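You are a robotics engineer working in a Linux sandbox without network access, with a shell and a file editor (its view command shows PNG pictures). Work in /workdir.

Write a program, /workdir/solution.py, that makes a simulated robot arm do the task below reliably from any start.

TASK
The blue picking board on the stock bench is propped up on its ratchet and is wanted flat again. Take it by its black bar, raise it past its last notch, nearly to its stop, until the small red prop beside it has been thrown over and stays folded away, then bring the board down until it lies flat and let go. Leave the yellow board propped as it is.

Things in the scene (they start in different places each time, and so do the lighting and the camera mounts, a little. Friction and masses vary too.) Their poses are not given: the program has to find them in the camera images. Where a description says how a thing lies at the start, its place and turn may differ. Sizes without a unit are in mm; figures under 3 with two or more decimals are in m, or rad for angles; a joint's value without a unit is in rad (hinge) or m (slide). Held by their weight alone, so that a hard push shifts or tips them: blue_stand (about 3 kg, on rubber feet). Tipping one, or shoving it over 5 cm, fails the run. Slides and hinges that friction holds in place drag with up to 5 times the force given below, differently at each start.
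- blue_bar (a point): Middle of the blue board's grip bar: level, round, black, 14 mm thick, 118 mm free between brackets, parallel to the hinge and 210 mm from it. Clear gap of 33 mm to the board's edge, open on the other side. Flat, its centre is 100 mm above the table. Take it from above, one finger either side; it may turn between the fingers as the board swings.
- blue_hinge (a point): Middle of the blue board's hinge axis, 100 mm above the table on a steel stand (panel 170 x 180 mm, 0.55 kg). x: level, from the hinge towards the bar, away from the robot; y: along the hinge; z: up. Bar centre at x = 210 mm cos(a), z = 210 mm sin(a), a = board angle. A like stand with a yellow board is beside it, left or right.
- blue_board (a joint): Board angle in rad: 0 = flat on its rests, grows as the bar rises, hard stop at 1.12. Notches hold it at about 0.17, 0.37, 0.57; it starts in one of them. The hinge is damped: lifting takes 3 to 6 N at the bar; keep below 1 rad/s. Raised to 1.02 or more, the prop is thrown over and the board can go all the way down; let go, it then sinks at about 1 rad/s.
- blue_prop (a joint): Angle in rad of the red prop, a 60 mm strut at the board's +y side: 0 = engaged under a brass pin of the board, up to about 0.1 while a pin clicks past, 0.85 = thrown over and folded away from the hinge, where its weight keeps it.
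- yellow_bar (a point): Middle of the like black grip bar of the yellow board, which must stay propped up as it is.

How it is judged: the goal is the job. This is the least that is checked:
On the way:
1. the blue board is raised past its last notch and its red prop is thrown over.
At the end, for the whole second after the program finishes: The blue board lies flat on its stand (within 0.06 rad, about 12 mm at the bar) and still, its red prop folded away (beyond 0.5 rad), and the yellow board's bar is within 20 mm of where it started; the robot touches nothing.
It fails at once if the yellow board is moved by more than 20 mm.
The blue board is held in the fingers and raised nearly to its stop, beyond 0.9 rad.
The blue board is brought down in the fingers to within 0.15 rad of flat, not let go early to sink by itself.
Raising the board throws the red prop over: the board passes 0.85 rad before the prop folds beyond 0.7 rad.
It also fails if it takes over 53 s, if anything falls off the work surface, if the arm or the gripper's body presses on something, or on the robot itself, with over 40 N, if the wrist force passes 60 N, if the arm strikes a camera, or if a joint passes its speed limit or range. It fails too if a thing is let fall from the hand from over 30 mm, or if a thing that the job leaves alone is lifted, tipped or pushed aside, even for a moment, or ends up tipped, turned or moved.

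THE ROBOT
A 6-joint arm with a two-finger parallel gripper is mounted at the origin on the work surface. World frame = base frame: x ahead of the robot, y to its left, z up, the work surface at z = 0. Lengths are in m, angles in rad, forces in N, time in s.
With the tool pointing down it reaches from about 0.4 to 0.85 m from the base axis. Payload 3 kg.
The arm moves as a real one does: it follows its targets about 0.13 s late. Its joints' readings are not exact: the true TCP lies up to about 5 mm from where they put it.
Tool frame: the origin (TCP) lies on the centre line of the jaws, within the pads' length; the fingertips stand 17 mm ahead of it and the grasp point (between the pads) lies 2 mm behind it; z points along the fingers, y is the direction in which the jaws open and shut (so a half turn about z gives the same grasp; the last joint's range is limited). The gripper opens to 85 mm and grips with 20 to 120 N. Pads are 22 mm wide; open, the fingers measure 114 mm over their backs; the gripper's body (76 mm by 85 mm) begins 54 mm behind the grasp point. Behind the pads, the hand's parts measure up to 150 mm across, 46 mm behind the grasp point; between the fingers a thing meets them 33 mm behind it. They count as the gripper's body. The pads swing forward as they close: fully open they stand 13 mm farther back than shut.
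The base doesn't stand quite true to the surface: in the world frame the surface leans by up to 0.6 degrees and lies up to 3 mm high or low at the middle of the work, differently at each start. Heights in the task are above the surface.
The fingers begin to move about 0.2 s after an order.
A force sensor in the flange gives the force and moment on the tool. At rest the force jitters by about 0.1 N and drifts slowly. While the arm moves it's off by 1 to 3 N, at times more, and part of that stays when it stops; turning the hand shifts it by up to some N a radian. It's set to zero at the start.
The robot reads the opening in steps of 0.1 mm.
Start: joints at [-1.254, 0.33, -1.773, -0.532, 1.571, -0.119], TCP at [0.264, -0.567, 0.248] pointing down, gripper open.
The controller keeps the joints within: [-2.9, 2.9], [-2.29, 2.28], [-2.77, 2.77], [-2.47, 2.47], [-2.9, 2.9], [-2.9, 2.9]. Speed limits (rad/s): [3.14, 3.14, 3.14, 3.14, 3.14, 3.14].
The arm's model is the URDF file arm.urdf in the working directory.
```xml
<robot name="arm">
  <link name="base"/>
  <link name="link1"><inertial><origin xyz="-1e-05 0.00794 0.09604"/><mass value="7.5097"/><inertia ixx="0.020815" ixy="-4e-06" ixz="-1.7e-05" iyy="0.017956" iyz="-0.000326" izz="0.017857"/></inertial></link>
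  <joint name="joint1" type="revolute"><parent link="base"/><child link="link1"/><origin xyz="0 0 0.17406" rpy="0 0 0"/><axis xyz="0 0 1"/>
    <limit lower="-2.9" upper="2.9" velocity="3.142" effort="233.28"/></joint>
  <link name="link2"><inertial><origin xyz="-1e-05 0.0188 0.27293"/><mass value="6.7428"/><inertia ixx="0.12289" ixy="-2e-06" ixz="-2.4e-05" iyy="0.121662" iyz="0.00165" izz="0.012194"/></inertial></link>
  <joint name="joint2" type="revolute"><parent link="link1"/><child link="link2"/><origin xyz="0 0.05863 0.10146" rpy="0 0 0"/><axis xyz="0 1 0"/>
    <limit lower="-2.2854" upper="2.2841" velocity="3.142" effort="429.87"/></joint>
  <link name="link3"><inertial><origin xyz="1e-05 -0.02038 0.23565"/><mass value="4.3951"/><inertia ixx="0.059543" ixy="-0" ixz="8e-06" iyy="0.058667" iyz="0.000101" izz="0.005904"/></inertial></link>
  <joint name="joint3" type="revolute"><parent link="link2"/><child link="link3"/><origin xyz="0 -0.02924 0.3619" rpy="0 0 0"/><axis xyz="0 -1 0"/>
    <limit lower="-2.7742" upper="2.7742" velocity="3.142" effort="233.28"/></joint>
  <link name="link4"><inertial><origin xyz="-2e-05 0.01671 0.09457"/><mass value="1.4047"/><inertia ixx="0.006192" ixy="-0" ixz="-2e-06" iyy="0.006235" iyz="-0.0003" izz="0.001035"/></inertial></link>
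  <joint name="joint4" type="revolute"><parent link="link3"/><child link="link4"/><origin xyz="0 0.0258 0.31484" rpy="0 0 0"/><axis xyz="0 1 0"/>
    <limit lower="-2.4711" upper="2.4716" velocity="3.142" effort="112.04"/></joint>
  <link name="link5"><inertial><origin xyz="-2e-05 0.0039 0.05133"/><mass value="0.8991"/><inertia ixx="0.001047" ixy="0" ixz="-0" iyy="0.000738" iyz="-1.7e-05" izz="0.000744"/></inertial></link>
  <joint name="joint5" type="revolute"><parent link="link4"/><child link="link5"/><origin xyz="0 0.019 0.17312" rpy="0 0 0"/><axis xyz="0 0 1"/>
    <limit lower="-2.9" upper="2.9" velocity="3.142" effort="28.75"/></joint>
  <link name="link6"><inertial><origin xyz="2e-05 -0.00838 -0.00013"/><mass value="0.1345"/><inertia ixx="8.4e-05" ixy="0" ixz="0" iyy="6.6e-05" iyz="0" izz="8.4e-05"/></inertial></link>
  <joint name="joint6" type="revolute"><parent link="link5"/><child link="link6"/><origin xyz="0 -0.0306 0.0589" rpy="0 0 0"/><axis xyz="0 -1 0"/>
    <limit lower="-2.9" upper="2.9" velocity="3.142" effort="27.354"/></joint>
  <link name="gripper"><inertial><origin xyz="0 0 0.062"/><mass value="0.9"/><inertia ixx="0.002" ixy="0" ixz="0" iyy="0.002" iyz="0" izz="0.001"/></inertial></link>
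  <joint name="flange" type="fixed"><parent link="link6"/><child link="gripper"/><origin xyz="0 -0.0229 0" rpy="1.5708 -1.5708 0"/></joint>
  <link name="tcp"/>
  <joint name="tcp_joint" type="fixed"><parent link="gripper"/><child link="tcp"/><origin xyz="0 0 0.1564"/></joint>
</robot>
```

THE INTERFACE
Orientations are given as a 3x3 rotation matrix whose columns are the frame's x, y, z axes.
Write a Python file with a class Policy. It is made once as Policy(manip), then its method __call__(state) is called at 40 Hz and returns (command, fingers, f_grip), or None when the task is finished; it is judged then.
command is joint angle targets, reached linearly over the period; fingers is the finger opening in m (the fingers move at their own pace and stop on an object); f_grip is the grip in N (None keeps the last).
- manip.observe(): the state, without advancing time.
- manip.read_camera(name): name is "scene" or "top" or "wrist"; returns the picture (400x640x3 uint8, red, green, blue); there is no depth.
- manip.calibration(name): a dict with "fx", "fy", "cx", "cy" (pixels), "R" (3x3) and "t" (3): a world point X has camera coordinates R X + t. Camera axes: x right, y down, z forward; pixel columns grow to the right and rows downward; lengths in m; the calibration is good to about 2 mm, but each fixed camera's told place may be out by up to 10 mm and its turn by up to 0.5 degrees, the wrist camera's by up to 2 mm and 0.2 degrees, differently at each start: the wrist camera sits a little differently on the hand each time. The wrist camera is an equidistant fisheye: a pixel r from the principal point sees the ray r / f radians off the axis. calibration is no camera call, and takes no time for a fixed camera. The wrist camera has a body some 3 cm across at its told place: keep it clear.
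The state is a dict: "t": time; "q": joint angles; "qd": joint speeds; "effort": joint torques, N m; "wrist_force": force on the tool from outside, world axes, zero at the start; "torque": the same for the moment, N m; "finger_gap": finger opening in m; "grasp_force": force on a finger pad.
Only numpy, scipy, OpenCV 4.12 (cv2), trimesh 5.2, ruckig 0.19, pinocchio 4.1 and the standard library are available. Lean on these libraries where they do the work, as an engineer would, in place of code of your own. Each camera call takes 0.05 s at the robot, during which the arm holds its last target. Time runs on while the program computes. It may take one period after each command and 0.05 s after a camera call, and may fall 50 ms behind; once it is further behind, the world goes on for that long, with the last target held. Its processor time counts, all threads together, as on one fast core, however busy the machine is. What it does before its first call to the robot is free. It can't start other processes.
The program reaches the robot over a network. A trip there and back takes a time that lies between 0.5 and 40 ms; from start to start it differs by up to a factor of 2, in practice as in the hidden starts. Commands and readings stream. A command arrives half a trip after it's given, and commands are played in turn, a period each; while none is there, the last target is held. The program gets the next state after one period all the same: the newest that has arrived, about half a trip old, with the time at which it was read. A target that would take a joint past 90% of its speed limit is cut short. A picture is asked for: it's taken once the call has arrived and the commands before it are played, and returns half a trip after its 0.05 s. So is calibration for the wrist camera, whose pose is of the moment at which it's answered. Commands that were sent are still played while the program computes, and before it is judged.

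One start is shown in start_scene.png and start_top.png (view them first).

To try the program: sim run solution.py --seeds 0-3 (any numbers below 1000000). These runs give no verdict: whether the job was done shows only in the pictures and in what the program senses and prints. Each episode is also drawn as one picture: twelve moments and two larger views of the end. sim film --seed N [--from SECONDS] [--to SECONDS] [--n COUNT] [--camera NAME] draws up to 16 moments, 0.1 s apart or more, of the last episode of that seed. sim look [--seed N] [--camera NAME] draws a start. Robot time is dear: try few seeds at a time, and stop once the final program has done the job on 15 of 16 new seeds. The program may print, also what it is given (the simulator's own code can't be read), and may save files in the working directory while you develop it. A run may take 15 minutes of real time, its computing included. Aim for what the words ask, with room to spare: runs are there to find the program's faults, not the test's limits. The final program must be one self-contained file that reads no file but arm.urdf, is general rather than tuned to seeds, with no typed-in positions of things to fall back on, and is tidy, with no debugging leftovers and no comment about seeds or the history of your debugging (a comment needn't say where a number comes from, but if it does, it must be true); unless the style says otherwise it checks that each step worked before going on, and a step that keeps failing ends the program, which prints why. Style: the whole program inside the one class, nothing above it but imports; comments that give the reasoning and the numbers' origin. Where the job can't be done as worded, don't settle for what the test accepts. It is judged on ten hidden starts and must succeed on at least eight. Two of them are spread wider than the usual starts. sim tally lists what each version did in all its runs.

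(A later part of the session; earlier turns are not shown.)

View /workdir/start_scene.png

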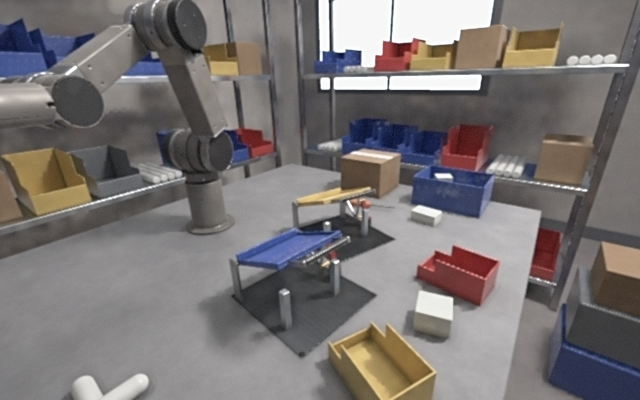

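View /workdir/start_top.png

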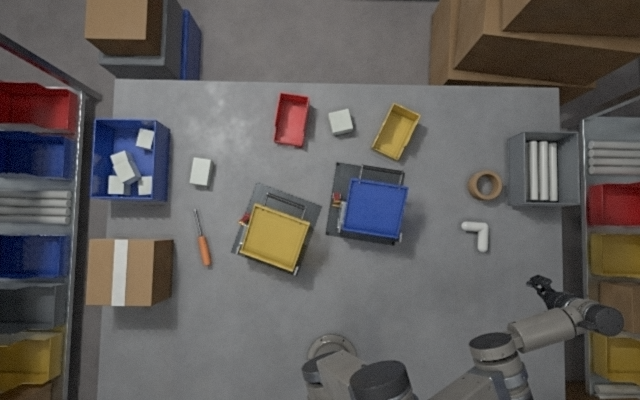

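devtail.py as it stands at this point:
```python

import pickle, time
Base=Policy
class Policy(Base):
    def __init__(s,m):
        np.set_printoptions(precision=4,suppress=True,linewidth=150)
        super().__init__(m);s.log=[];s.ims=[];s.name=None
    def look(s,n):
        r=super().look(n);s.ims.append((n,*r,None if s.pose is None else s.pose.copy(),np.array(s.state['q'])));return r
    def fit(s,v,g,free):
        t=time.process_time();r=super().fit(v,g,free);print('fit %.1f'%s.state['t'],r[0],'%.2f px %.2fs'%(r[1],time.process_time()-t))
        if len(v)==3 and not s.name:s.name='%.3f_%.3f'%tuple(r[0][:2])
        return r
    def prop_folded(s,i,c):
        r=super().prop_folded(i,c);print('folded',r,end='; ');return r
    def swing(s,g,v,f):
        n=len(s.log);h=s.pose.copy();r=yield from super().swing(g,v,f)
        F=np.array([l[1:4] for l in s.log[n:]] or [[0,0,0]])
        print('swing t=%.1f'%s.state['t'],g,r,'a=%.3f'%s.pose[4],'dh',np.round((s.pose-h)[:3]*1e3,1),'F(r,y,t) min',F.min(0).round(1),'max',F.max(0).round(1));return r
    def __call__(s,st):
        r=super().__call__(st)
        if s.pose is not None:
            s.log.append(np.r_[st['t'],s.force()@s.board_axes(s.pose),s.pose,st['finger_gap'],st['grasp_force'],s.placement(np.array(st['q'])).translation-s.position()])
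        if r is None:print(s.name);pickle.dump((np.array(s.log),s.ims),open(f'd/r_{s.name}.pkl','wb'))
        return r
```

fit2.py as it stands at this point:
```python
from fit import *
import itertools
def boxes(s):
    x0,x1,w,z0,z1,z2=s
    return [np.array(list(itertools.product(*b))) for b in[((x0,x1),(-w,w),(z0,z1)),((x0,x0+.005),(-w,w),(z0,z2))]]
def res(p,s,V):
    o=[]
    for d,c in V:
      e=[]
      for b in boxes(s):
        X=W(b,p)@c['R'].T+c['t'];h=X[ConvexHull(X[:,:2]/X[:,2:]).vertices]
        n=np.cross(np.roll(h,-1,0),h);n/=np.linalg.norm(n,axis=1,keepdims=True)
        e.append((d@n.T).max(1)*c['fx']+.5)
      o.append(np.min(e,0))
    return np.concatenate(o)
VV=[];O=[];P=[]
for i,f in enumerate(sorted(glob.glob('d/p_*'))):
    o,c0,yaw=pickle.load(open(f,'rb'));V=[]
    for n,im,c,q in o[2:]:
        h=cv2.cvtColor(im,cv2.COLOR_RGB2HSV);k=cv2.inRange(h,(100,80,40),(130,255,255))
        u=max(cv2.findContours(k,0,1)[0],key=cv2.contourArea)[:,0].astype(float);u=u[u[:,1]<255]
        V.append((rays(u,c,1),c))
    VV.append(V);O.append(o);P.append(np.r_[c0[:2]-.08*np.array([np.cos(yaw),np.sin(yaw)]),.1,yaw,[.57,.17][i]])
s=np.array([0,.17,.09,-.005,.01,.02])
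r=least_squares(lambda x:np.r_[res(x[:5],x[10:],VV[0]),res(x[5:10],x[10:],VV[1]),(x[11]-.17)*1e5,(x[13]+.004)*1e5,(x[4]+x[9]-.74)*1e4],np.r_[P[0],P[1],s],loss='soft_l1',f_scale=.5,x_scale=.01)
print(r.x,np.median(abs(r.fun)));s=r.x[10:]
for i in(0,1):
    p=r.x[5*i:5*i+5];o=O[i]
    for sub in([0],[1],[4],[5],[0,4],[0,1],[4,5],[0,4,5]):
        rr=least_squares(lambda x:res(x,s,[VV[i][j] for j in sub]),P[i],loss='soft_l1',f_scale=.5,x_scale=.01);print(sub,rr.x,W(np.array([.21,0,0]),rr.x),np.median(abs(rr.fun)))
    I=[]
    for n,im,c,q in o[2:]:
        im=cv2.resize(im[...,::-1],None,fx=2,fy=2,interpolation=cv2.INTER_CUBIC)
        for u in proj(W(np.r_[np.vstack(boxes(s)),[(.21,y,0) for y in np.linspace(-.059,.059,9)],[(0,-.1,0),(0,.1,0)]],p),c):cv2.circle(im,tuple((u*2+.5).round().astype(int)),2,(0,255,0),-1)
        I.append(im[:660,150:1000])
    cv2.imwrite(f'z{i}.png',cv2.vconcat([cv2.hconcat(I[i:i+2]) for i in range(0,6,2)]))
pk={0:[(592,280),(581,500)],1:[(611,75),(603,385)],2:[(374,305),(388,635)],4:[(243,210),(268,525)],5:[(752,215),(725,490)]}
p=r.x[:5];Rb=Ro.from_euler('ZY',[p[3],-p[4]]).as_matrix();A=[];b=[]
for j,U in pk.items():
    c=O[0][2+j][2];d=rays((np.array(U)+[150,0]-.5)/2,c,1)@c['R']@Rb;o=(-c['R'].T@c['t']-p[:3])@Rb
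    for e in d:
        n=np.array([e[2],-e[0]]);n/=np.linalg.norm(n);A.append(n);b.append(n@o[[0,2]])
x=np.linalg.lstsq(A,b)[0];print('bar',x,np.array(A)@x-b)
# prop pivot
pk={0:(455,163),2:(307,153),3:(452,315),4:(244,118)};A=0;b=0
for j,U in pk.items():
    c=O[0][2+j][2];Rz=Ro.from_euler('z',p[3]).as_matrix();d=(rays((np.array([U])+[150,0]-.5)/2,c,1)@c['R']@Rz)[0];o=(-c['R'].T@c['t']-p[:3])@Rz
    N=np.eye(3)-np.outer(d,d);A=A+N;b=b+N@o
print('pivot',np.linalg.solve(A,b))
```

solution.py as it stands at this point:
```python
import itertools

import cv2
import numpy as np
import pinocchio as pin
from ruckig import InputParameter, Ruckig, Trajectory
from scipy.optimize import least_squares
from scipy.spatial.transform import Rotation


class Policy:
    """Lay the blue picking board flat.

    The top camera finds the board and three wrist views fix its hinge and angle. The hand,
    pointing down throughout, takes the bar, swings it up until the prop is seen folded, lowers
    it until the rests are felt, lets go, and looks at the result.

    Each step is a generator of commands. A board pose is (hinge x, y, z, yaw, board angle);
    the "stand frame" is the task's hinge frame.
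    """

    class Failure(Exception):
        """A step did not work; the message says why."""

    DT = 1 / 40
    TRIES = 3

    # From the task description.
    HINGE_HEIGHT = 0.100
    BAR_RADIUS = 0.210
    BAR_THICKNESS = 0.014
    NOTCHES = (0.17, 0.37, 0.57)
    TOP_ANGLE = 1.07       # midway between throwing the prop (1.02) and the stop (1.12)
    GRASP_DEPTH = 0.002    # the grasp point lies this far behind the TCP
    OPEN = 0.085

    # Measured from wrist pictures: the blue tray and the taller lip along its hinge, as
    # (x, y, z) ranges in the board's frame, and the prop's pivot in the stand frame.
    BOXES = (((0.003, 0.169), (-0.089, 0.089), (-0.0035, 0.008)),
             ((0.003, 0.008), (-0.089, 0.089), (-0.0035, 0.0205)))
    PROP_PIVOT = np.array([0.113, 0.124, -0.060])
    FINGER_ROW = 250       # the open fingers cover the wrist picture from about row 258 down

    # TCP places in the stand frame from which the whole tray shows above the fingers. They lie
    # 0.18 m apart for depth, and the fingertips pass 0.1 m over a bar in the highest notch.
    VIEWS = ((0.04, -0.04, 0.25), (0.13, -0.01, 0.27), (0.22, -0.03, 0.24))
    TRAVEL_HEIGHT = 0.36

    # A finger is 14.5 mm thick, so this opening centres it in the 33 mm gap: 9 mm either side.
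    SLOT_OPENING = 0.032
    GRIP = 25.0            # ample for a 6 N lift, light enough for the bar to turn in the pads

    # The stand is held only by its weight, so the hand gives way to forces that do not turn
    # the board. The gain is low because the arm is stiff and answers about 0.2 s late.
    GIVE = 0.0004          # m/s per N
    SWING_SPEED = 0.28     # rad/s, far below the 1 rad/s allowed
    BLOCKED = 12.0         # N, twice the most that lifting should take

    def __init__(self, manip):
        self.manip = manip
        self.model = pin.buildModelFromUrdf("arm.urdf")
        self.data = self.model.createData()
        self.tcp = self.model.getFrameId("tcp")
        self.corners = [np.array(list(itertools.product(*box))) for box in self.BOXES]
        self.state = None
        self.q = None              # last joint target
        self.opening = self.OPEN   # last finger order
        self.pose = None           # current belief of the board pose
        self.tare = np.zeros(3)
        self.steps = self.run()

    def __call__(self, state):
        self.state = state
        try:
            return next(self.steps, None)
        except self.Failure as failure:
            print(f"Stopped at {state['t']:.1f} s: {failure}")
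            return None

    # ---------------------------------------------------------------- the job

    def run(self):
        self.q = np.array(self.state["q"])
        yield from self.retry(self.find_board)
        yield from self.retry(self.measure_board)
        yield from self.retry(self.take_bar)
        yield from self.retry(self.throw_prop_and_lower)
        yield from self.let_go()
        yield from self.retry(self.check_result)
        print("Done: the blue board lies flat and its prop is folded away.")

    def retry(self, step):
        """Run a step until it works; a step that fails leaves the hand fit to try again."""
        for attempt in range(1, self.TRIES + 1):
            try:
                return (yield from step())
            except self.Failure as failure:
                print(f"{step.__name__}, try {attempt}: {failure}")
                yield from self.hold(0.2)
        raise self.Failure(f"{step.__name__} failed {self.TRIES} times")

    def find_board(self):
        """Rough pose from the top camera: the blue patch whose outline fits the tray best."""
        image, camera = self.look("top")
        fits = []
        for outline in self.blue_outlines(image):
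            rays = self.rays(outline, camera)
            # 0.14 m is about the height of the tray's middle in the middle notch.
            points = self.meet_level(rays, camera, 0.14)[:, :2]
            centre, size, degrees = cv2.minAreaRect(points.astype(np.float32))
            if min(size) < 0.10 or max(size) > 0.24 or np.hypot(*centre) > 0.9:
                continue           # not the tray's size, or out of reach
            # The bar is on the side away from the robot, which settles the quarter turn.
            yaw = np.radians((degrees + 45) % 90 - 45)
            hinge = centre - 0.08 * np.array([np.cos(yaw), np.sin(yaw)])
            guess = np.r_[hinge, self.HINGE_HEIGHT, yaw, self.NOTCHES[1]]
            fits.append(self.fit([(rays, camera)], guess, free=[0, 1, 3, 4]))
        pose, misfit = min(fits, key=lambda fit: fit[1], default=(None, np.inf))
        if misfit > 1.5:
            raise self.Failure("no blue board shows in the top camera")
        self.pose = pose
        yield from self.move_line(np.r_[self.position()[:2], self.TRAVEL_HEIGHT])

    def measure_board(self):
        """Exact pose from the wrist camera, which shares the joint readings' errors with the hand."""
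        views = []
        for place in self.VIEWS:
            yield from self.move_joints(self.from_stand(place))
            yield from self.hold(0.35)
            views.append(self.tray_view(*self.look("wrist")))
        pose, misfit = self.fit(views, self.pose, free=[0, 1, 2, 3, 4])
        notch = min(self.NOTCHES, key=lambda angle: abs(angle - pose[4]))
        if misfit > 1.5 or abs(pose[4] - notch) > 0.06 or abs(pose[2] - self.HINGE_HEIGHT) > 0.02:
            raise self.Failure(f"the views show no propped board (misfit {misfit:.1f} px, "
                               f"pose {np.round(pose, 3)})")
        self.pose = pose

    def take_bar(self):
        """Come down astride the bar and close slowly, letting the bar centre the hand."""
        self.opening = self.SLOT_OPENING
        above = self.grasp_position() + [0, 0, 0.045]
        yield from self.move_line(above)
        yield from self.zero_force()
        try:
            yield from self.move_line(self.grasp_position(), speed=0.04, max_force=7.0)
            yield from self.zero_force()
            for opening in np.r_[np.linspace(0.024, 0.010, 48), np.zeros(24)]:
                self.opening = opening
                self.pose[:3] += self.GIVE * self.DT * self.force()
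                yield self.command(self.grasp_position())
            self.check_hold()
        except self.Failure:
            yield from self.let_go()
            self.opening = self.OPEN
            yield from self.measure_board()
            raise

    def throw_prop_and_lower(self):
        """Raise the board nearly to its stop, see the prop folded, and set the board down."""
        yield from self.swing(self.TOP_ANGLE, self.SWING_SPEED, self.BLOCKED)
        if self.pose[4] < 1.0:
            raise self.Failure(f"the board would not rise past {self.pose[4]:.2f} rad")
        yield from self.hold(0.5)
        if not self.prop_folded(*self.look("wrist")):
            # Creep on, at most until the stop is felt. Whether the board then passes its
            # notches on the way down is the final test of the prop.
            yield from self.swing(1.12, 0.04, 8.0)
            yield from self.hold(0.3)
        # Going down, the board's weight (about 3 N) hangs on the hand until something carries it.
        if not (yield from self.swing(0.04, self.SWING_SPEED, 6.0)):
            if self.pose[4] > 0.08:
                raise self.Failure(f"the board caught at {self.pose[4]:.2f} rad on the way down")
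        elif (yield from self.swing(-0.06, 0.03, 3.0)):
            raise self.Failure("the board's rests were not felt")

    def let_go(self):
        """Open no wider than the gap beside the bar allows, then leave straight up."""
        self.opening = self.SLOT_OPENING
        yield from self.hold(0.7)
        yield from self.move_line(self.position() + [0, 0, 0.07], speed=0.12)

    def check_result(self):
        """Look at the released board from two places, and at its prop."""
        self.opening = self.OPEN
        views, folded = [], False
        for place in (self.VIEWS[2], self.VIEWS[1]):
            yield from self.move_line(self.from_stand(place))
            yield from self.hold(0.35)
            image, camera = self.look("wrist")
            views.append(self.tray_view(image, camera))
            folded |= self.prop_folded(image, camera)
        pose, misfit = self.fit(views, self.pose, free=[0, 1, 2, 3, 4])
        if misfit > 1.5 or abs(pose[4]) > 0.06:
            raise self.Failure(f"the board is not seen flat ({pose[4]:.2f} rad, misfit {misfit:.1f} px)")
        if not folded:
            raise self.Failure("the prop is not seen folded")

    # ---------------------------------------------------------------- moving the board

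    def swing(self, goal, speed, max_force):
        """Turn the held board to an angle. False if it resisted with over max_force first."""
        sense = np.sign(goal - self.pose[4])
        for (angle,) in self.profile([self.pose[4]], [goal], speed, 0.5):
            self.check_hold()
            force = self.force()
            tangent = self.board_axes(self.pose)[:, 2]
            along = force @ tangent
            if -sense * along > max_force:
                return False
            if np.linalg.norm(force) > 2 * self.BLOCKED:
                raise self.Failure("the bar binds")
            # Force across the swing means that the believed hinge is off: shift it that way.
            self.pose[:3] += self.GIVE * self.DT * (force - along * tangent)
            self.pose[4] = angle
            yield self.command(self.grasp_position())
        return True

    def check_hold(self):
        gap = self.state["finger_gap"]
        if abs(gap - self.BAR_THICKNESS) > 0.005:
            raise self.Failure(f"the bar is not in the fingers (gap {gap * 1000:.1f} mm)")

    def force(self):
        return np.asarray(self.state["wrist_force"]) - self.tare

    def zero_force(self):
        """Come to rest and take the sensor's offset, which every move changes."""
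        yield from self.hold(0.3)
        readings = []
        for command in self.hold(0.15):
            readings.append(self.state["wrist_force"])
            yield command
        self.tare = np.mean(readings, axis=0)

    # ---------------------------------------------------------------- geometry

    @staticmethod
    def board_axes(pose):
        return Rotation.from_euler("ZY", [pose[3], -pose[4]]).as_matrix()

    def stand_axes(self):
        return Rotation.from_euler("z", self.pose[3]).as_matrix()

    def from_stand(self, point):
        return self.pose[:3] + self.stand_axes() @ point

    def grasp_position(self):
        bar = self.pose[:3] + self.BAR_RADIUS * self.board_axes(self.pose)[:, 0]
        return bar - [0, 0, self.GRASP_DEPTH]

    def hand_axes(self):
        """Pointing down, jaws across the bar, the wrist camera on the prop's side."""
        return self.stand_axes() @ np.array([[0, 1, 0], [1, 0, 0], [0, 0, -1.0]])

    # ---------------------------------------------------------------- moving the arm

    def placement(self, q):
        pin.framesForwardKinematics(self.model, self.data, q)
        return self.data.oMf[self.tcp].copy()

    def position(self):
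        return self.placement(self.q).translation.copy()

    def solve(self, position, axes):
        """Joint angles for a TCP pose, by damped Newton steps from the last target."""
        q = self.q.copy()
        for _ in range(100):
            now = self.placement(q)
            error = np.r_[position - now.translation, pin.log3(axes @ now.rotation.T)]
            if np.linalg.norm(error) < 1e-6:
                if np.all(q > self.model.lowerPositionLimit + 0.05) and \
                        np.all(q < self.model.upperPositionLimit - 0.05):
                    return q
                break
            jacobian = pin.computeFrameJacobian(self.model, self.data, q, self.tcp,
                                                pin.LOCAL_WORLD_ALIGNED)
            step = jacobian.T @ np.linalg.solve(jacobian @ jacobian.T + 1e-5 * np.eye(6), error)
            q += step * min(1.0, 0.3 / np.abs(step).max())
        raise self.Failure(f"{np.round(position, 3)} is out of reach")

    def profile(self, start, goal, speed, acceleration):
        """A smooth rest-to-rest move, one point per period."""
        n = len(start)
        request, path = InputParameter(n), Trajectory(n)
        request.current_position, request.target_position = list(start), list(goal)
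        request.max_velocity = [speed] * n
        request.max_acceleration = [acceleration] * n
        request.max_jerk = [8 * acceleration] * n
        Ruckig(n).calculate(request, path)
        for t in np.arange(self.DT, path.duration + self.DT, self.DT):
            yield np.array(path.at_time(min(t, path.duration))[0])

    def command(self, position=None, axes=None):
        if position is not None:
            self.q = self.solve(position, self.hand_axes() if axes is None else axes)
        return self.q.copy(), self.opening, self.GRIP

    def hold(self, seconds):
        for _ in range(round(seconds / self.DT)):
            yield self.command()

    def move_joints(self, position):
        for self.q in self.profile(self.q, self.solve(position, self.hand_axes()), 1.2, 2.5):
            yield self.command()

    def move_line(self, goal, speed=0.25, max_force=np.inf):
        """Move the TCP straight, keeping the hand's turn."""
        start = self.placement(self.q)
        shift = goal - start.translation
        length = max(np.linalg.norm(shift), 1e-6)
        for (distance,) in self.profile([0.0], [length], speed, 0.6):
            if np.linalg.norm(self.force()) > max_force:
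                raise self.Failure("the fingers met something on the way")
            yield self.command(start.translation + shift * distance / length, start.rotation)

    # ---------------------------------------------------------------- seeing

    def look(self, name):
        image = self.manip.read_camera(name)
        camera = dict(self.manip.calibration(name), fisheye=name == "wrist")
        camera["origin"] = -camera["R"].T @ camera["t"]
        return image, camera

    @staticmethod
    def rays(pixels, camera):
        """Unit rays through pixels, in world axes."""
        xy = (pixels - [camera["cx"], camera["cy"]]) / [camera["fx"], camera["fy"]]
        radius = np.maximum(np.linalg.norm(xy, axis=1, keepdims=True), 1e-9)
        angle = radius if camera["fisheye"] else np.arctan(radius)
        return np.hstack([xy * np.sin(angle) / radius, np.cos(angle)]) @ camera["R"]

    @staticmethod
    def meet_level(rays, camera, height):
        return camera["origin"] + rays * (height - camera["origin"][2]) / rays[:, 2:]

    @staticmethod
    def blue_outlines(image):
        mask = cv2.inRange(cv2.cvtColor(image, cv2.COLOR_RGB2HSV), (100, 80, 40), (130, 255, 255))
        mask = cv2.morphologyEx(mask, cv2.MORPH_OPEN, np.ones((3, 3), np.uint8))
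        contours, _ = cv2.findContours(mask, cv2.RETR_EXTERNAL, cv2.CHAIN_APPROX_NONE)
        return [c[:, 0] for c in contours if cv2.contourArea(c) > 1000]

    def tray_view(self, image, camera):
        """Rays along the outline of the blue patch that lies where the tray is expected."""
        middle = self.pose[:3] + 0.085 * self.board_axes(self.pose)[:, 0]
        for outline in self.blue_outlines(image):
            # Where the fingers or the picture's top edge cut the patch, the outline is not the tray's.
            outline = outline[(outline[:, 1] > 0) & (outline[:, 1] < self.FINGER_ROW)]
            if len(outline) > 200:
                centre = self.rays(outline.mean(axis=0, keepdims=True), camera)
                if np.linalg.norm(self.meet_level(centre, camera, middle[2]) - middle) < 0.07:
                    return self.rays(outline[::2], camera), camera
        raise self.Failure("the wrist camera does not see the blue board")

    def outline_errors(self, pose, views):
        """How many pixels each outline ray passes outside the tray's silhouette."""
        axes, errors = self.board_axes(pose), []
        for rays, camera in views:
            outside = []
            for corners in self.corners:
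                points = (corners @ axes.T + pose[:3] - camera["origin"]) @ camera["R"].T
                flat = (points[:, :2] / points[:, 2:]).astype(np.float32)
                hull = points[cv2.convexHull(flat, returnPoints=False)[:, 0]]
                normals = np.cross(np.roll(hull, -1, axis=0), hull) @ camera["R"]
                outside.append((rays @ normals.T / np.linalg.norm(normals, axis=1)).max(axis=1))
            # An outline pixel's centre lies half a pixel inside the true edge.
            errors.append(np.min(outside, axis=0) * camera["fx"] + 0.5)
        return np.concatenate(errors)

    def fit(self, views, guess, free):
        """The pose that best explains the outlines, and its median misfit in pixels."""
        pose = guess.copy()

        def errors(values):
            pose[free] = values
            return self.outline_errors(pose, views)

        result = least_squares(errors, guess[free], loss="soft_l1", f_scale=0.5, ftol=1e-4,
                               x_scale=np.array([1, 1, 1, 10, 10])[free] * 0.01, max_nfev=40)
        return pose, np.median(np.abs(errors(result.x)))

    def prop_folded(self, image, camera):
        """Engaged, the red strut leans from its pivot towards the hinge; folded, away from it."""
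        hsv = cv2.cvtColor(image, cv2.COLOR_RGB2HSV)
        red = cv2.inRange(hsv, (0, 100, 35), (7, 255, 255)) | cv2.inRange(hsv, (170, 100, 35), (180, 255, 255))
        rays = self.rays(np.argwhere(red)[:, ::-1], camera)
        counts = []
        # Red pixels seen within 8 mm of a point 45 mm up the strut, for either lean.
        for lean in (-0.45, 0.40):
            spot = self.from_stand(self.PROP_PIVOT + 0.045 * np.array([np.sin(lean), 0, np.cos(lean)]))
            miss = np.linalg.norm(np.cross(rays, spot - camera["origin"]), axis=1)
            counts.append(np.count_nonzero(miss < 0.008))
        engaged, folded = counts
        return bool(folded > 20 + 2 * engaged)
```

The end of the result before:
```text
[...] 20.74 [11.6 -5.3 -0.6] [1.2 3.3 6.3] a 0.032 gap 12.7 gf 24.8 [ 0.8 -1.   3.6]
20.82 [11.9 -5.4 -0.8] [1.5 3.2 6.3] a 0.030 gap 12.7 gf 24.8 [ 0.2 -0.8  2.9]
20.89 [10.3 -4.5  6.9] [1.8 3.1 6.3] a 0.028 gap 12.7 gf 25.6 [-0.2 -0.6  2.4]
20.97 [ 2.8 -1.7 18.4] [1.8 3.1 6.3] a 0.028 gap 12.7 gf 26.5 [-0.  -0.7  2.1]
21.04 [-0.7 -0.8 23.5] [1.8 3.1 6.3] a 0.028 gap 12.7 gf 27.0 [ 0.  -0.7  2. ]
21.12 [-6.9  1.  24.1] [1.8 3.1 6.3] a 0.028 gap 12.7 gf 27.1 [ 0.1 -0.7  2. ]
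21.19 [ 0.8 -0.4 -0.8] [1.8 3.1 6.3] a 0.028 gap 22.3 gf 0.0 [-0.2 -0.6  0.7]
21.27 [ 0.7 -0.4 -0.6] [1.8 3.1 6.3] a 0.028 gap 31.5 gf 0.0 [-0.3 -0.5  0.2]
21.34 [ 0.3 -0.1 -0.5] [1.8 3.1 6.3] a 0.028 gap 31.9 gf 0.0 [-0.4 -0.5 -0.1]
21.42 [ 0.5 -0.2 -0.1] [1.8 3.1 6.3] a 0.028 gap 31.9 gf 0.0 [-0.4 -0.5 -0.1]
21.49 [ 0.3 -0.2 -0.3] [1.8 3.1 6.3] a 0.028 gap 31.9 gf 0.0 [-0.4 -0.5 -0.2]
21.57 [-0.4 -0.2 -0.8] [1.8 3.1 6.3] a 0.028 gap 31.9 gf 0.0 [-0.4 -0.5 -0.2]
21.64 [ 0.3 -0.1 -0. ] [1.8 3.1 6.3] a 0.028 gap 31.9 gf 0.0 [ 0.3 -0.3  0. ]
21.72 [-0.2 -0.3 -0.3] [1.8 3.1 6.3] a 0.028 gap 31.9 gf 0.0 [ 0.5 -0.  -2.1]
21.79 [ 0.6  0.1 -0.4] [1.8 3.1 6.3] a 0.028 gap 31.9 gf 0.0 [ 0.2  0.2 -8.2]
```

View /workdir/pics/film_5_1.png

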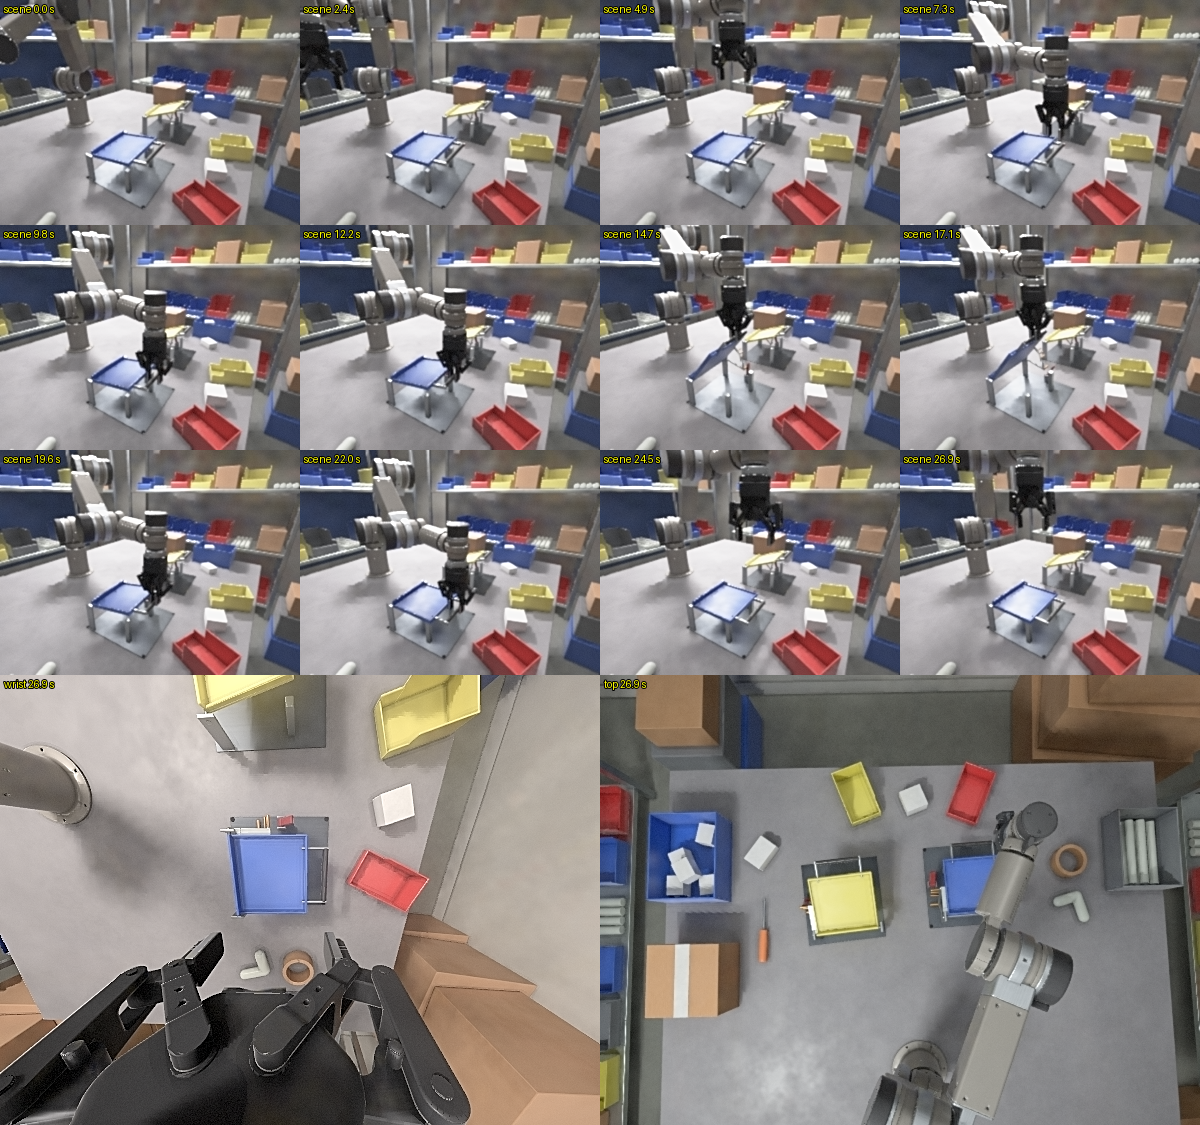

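```bash
cd /workdir; sed -i "s/-s.position()\])/-s.position(),st['q'],s.q,st['effort'],st['qd']])/" devtail.py; cat solution.py devtail.py > dev.py; sim run dev.py --seeds 2; cat > jplot.py <<'E'
import pickle,glob,os,sys,cv2,numpy as np
f=sorted(glob.glob('d/r_*'),key=os.path.getmtime)[-int(sys.argv[1])]
L,_=pickle.load(open(f,'rb'));t=L[:,0];q=L[:,14:20];c=L[:,20:26];e=L[:,26:32];qd=L[:,32:38];rows=[]
t0,t1=float(sys.argv[2]),float(sys.argv[3]);X=(t-t0)/(t1-t0)*1800
def panel(cs,name):
    im=np.full((200,1800,3),255,np.uint8)
    for y in range(0,200,25):cv2.line(im,(0,y),(1800,y),(220,220,220) if y%100 else (120,120,120))
    for s in range(int(t0),int(t1)+1):x=int((s-t0)/(t1-t0)*1800);cv2.line(im,(x,0),(x,200),(220,220,220));cv2.putText(im,str(s),(x,195),0,.4,0)
    for v,k in cs:cv2.polylines(im,[np.c_[X,100-v*25].astype(np.int32)],False,k)
    cv2.putText(im,name,(5,15),0,.5,0);rows.append(im)
panel([(L[:,1]/5,(0,0,255)),(L[:,2]/5,(0,160,0)),(L[:,3]/5,(255,0,0))],'F 5N/div')
for j in(0,1,2,3,5):
    cd=np.interp(t-.17,t,c[:,j]);m=(t>t0)&(t<t1)
    panel([((cd-q[:,j])/.002,(0,0,255)),(np.gradient(cd,t)/.05,(0,0,0)),(qd[:,j]/.05,(0,160,0)),((e[:,j]-e[m,j].mean())/5,(255,0,0))],f'j{j+1} red err 2mrad/div, black cmd vel green vel .05/div, blue effort 5/div')
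cv2.imwrite('z.png',cv2.vconcat(rows))
E
python jplot.py 1 5 24
```

View /workdir/z.png

```text
seed 2: ran (2.12 s)
  peaks (forces smoothed over 0.04 s; joint_speed as a share of its limit): {'wrist_N': 0.03, 'joint_speed': 0.0}
  printed:
    fit 0.0 [0.3789 0.2563 0.1    0.1269 0.3251] 1.94 px 0.03s
    find_board, try 1: no blue board shows in the top camera
    fit 0.3 [0.3793 0.2565 0.1    0.1239 0.325 ] 1.97 px 0.03s
    find_board, try 2: no blue board shows in the top camera
    fit 0.5 [0.3782 0.2564 0.1    0.1237 0.3255] 2.04 px 0.02s
    find_board, try 3: no blue board shows in the top camera
    Stopped at 0.8 s: find_board failed 3 times
    None
seed 2 drawn, picture: /workdir/pics/film_6_2.png
1 run
Traceback (most recent call last):
  File "/workdir/jplot.py", line 3, in <module>
    L,_=pickle.load(open(f,'rb'));t=L[:,0];q=L[:,14:20];c=L[:,20:26];e=L[:,26:32];qd=L[:,32:38];rows=[]
                                    ~^^^^^
IndexError: too many indices for array: array is 1-dimensional, but 2 were indexed
```

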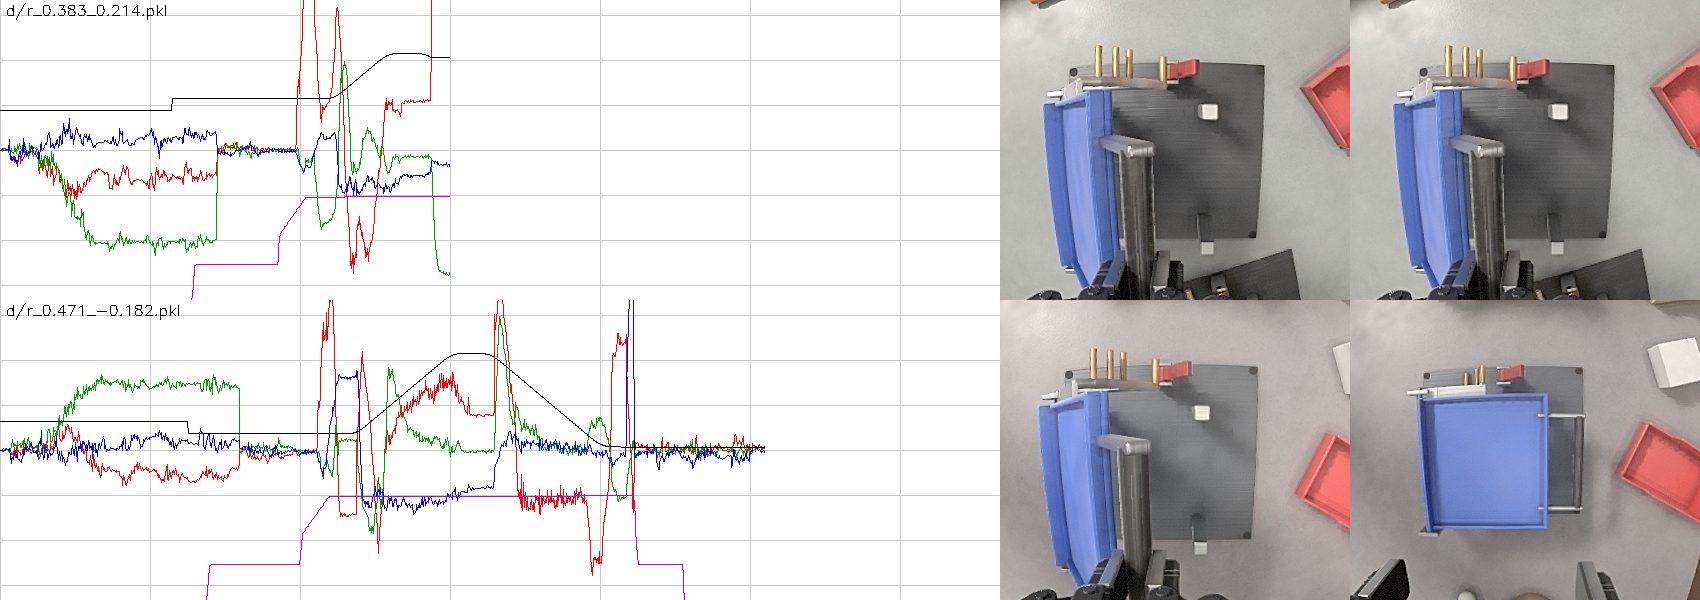

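```bash
cd /workdir; python -c "
import pickle,cv2,numpy as np
from solution import Policy
_,ims=pickle.load(open('d/r_None.pkl','rb'));R=[]
for im in [ims[0][1]]+[cv2.imread(f'pics/look_{i}.png')[...,::-1].copy() for i in(1,2,4,5,6)]:
    o=min(Policy.blue_outlines(im),key=lambda o:np.linalg.norm(o.mean(0)-[320,210]));x,y=o.mean(0).astype(int)
    print(cv2.cvtColor(im,cv2.COLOR_RGB2HSV)[y,x-42:x-26].T)
    z=cv2.resize(im[...,::-1],None,fx=5,fy=5,interpolation=0)
    for u in o:cv2.circle(z,(int(u[0]*5+2),int(u[1]*5+2)),1,(0,255,0),-1)
    R.append(z[y*5-250:y*5+250,x*5-250:x*5+250])
cv2.imwrite('z.png',cv2.vconcat([cv2.hconcat(R[:3]),cv2.hconcat(R[3:])]))"
```

View /workdir/z.png

```text
[[ 12  12  10   9   8   7   6   3 177 159 129 117 115 113 113 113]
 [ 17  31  51  78  98 105 105  92  76  47  54  80 111 183 183 159]
 [149 147 144 128 122 124 119 108  90  87 100 112 117  88 102 130]]
[[ 98  98  98  98 101  99  99 100 105 109 112 113 113 113 112 112]
 [ 13  13  13  13  13  12  15  15  10   9  17  29  52 100 152 152]
 [159 157 157 159 155 144 117 104 158 217 225 225 206 156 131 154]]
[[179   0   0   0 178 172 150 116 111 109 110 111 111 111 112 111]
 [ 79  91  91  86  64  30  16  21  37  43  55  71  96 115 116 124]
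 [ 84  84  87  77  76  92  82  86  90 101  97 104 111 126 162 181]]
[[  0   0   1   0   1   0 179 175 161 130 117 113 112 112 112 112]
 [ 81  97 112 114 109  93  82 108  76  59  75 102 107 106 102 112]
 [123 134 137 136 129 118  87  40  27  26  34  40  55  82 115 130]]
[[103 113 156 173 174 173 169 154 132 120 115 113 112 112 112 112]
 [ 12   7  10  35  70  90 109 110 102  86 100 131 125 123 124 123]
 [147 144 134  88  73  71  63  51  75 128 166 156 181 193 198 197]]
[[111 112 111 111 110 110 109 109 107 107 109 110 111 111 111 112]
 [ 44  49  58  48  39  37  55  49  31  32  44  64  91 114 136 171]
 [ 58  57  57  74  99 103  65  73 114 127 121 120 118 130 137 127]]
```

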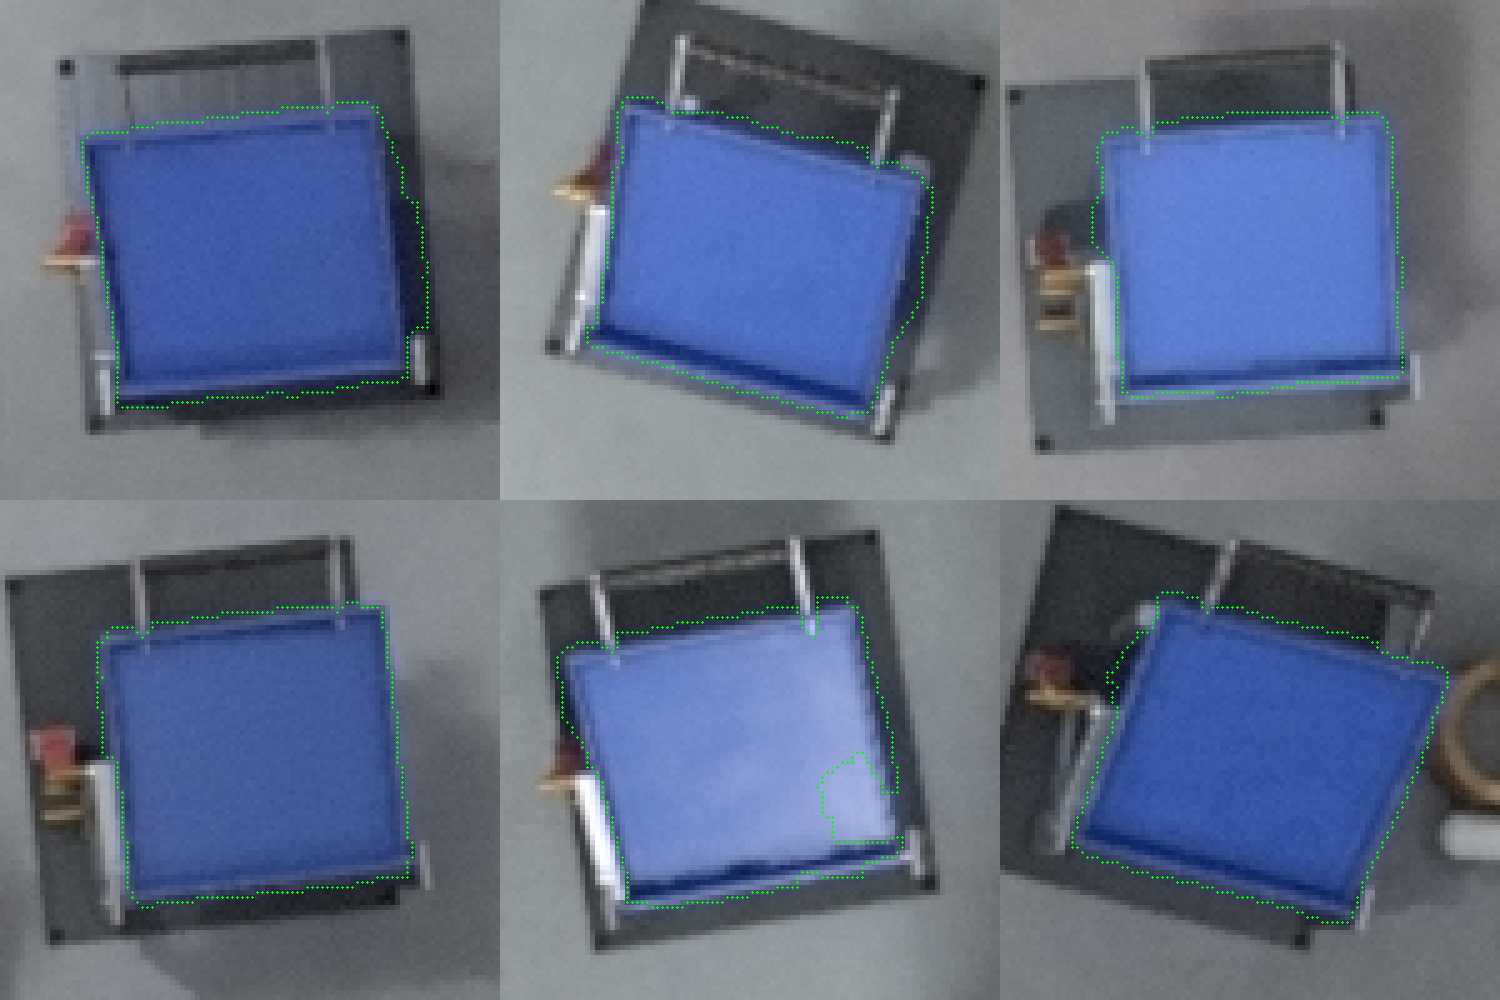

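```bash
cd /workdir; python - <<'E'
s=open('solution.py').read()
a=s.index("        mask = cv2.inRange(cv2.cvtColor(image, cv2.COLOR_RGB2HSV), (100");b=s.index("    def tray_view")
s=s[:a]+'''        """Outlines of the large blue patches, as pixel coordinates.

        The cameras blur colour, so each patch is cut at half its own blueness: that keeps the
        edge in place whatever the lighting and however dark the background.
        """
        blueness = image[..., 2].astype(np.float32) - image[..., :2].mean(axis=2, dtype=np.float32)
        _, labels, stats, _ = cv2.connectedComponentsWithStats((blueness > 30).astype(np.uint8))
        outlines = []
        for label in 1 + np.flatnonzero(stats[1:, cv2.CC_STAT_AREA] > 1000):
            patch = labels == label
            near = cv2.dilate(patch.astype(np.uint8), np.ones((5, 5), np.uint8))
            mask = near & (blueness > np.median(blueness[patch]) / 2)
            contours, _ = cv2.findContours(mask, cv2.RETR_EXTERNAL, cv2.CHAIN_APPROX_NONE)
            outlines.append(max(contours, key=cv2.contourArea)[:, 0])
        return outlines

'''+s[b:]
open('solution.py','w').write(s)
s=open('fit2.py').read()
s=s.replace("u=max(cv2.findContours(k,0,1)[0],key=cv2.contourArea)[:,0].astype(float)","u=max(Policy.blue_outlines(im),key=cv2.contourArea).astype(float)").replace("import itertools","import itertools\nfrom solution import Policy")
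open('fit2.py','w').write(s)
E
python fit2.py;python -c "
import pickle,cv2,numpy as np
from solution import Policy
_,ims=pickle.load(open('d/r_None.pkl','rb'));R=[]
for im in [ims[0][1]]+[cv2.imread(f'pics/look_{i}.png')[...,::-1].copy() for i in(2,5)]:
    o=min(Policy.blue_outlines(im),key=lambda o:np.linalg.norm(o.mean(0)-[320,210]));x,y=o.mean(0).astype(int)
    z=cv2.resize(im[...,::-1],None,fx=5,fy=5,interpolation=0)
    for u in o:cv2.circle(z,(int(u[0]*5+2),int(u[1]*5+2)),1,(0,255,0),-1)
    R.append(z[y*5-250:y*5+250,x*5-250:x*5+250])
Q=[]
for f in('0.383_0.214','0.471_-0.182'):
  for n,im,*_ in pickle.load(open(f'd/r_{f}.pkl','rb'))[1][1:4]:
    z=im[...,::-1].copy()
    for o in Policy.blue_outlines(im):z[o[:,1],o[:,0]]=(0,255,0)
    Q.append(z[:300,:500])
cv2.imwrite('z.png',cv2.vconcat([cv2.hconcat(R[:3]),cv2.hconcat(Q[:3]),cv2.hconcat(Q[3:])]))"
```

View /workdir/z.png

```text
[ 0.3801  0.2146  0.1102 -0.2664  0.5623  0.4687 -0.1816  0.1088  0.056
  0.1777  0.0046  0.17    0.0893 -0.004   0.0055  0.0177] 0.40301320282079467
[0] [ 0.3803  0.215   0.1093 -0.2699  0.5803] [0.5495 0.1681 0.2245] 0.27460221991532374
[1] [ 0.3807  0.2145  0.1095 -0.2676  0.5717] [0.551  0.1678 0.2232] 0.3547948894100666
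[4] [ 0.3801  0.2147  0.1109 -0.2639  0.5562] [0.5522 0.1682 0.2218] 0.30342964004074513
[5] [ 0.3807  0.2147  0.1096 -0.2699  0.5697] [0.5511 0.1675 0.2229] 0.2788298183950847
[0, 4] [ 0.3788  0.2152  0.1088 -0.266   0.556 ] [0.5509 0.1683 0.2196] 0.44594570423349633
[0, 1] [ 0.3803  0.2147  0.1092 -0.2678  0.5734] [0.5505 0.168  0.2231] 0.3949636132279116
[4, 5] [ 0.3802  0.2147  0.1104 -0.2676  0.5596] [0.5519 0.1677 0.2218] 0.3635776967044218
[0, 4, 5] [ 0.3801  0.2148  0.11   -0.2674  0.5615] [0.5515 0.1678 0.2218] 0.39427587525438723
[0] [ 0.4679 -0.1814  0.1169  0.0541 -0.0114] [ 0.6776 -0.17    0.1145] 0.2776302813719318
[1] [ 0.4691 -0.182   0.1088  0.0552  0.1719] [ 0.6757 -0.1705  0.1447] 0.2775836787150675
[4] [ 0.4666 -0.1811  0.1069  0.0544  0.1577] [ 0.6737 -0.1699  0.1399] 0.3025829810808521
[5] [ 0.4685 -0.1814  0.1098  0.0543  0.1708] [ 0.6752 -0.1701  0.1455] 0.3145167081009952
[0, 4] [ 0.4684 -0.1811  0.1086  0.0534  0.1729] [ 0.675  -0.1701  0.1447] 0.3153667948247757
[0, 1] [ 0.4689 -0.1817  0.109   0.0549  0.1716] [ 0.6755 -0.1704  0.1449] 0.3158036672154046
[4, 5] [ 0.4686 -0.1813  0.1089  0.0536  0.1753] [ 0.6751 -0.1702  0.1455] 0.3337154420716666
[0, 4, 5] [ 0.4686 -0.1813  0.109   0.054   0.175 ] [ 0.6751 -0.1702  0.1455] 0.3200501479894061
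bar [ 0.2129 -0.0023] [-0.0002 -0.0001  0.0007  0.0004  0.001  -0.0011  0.0006 -0.0008 -0.0003
 -0.0003]
pivot [ 0.1157  0.1241 -0.0612]
```

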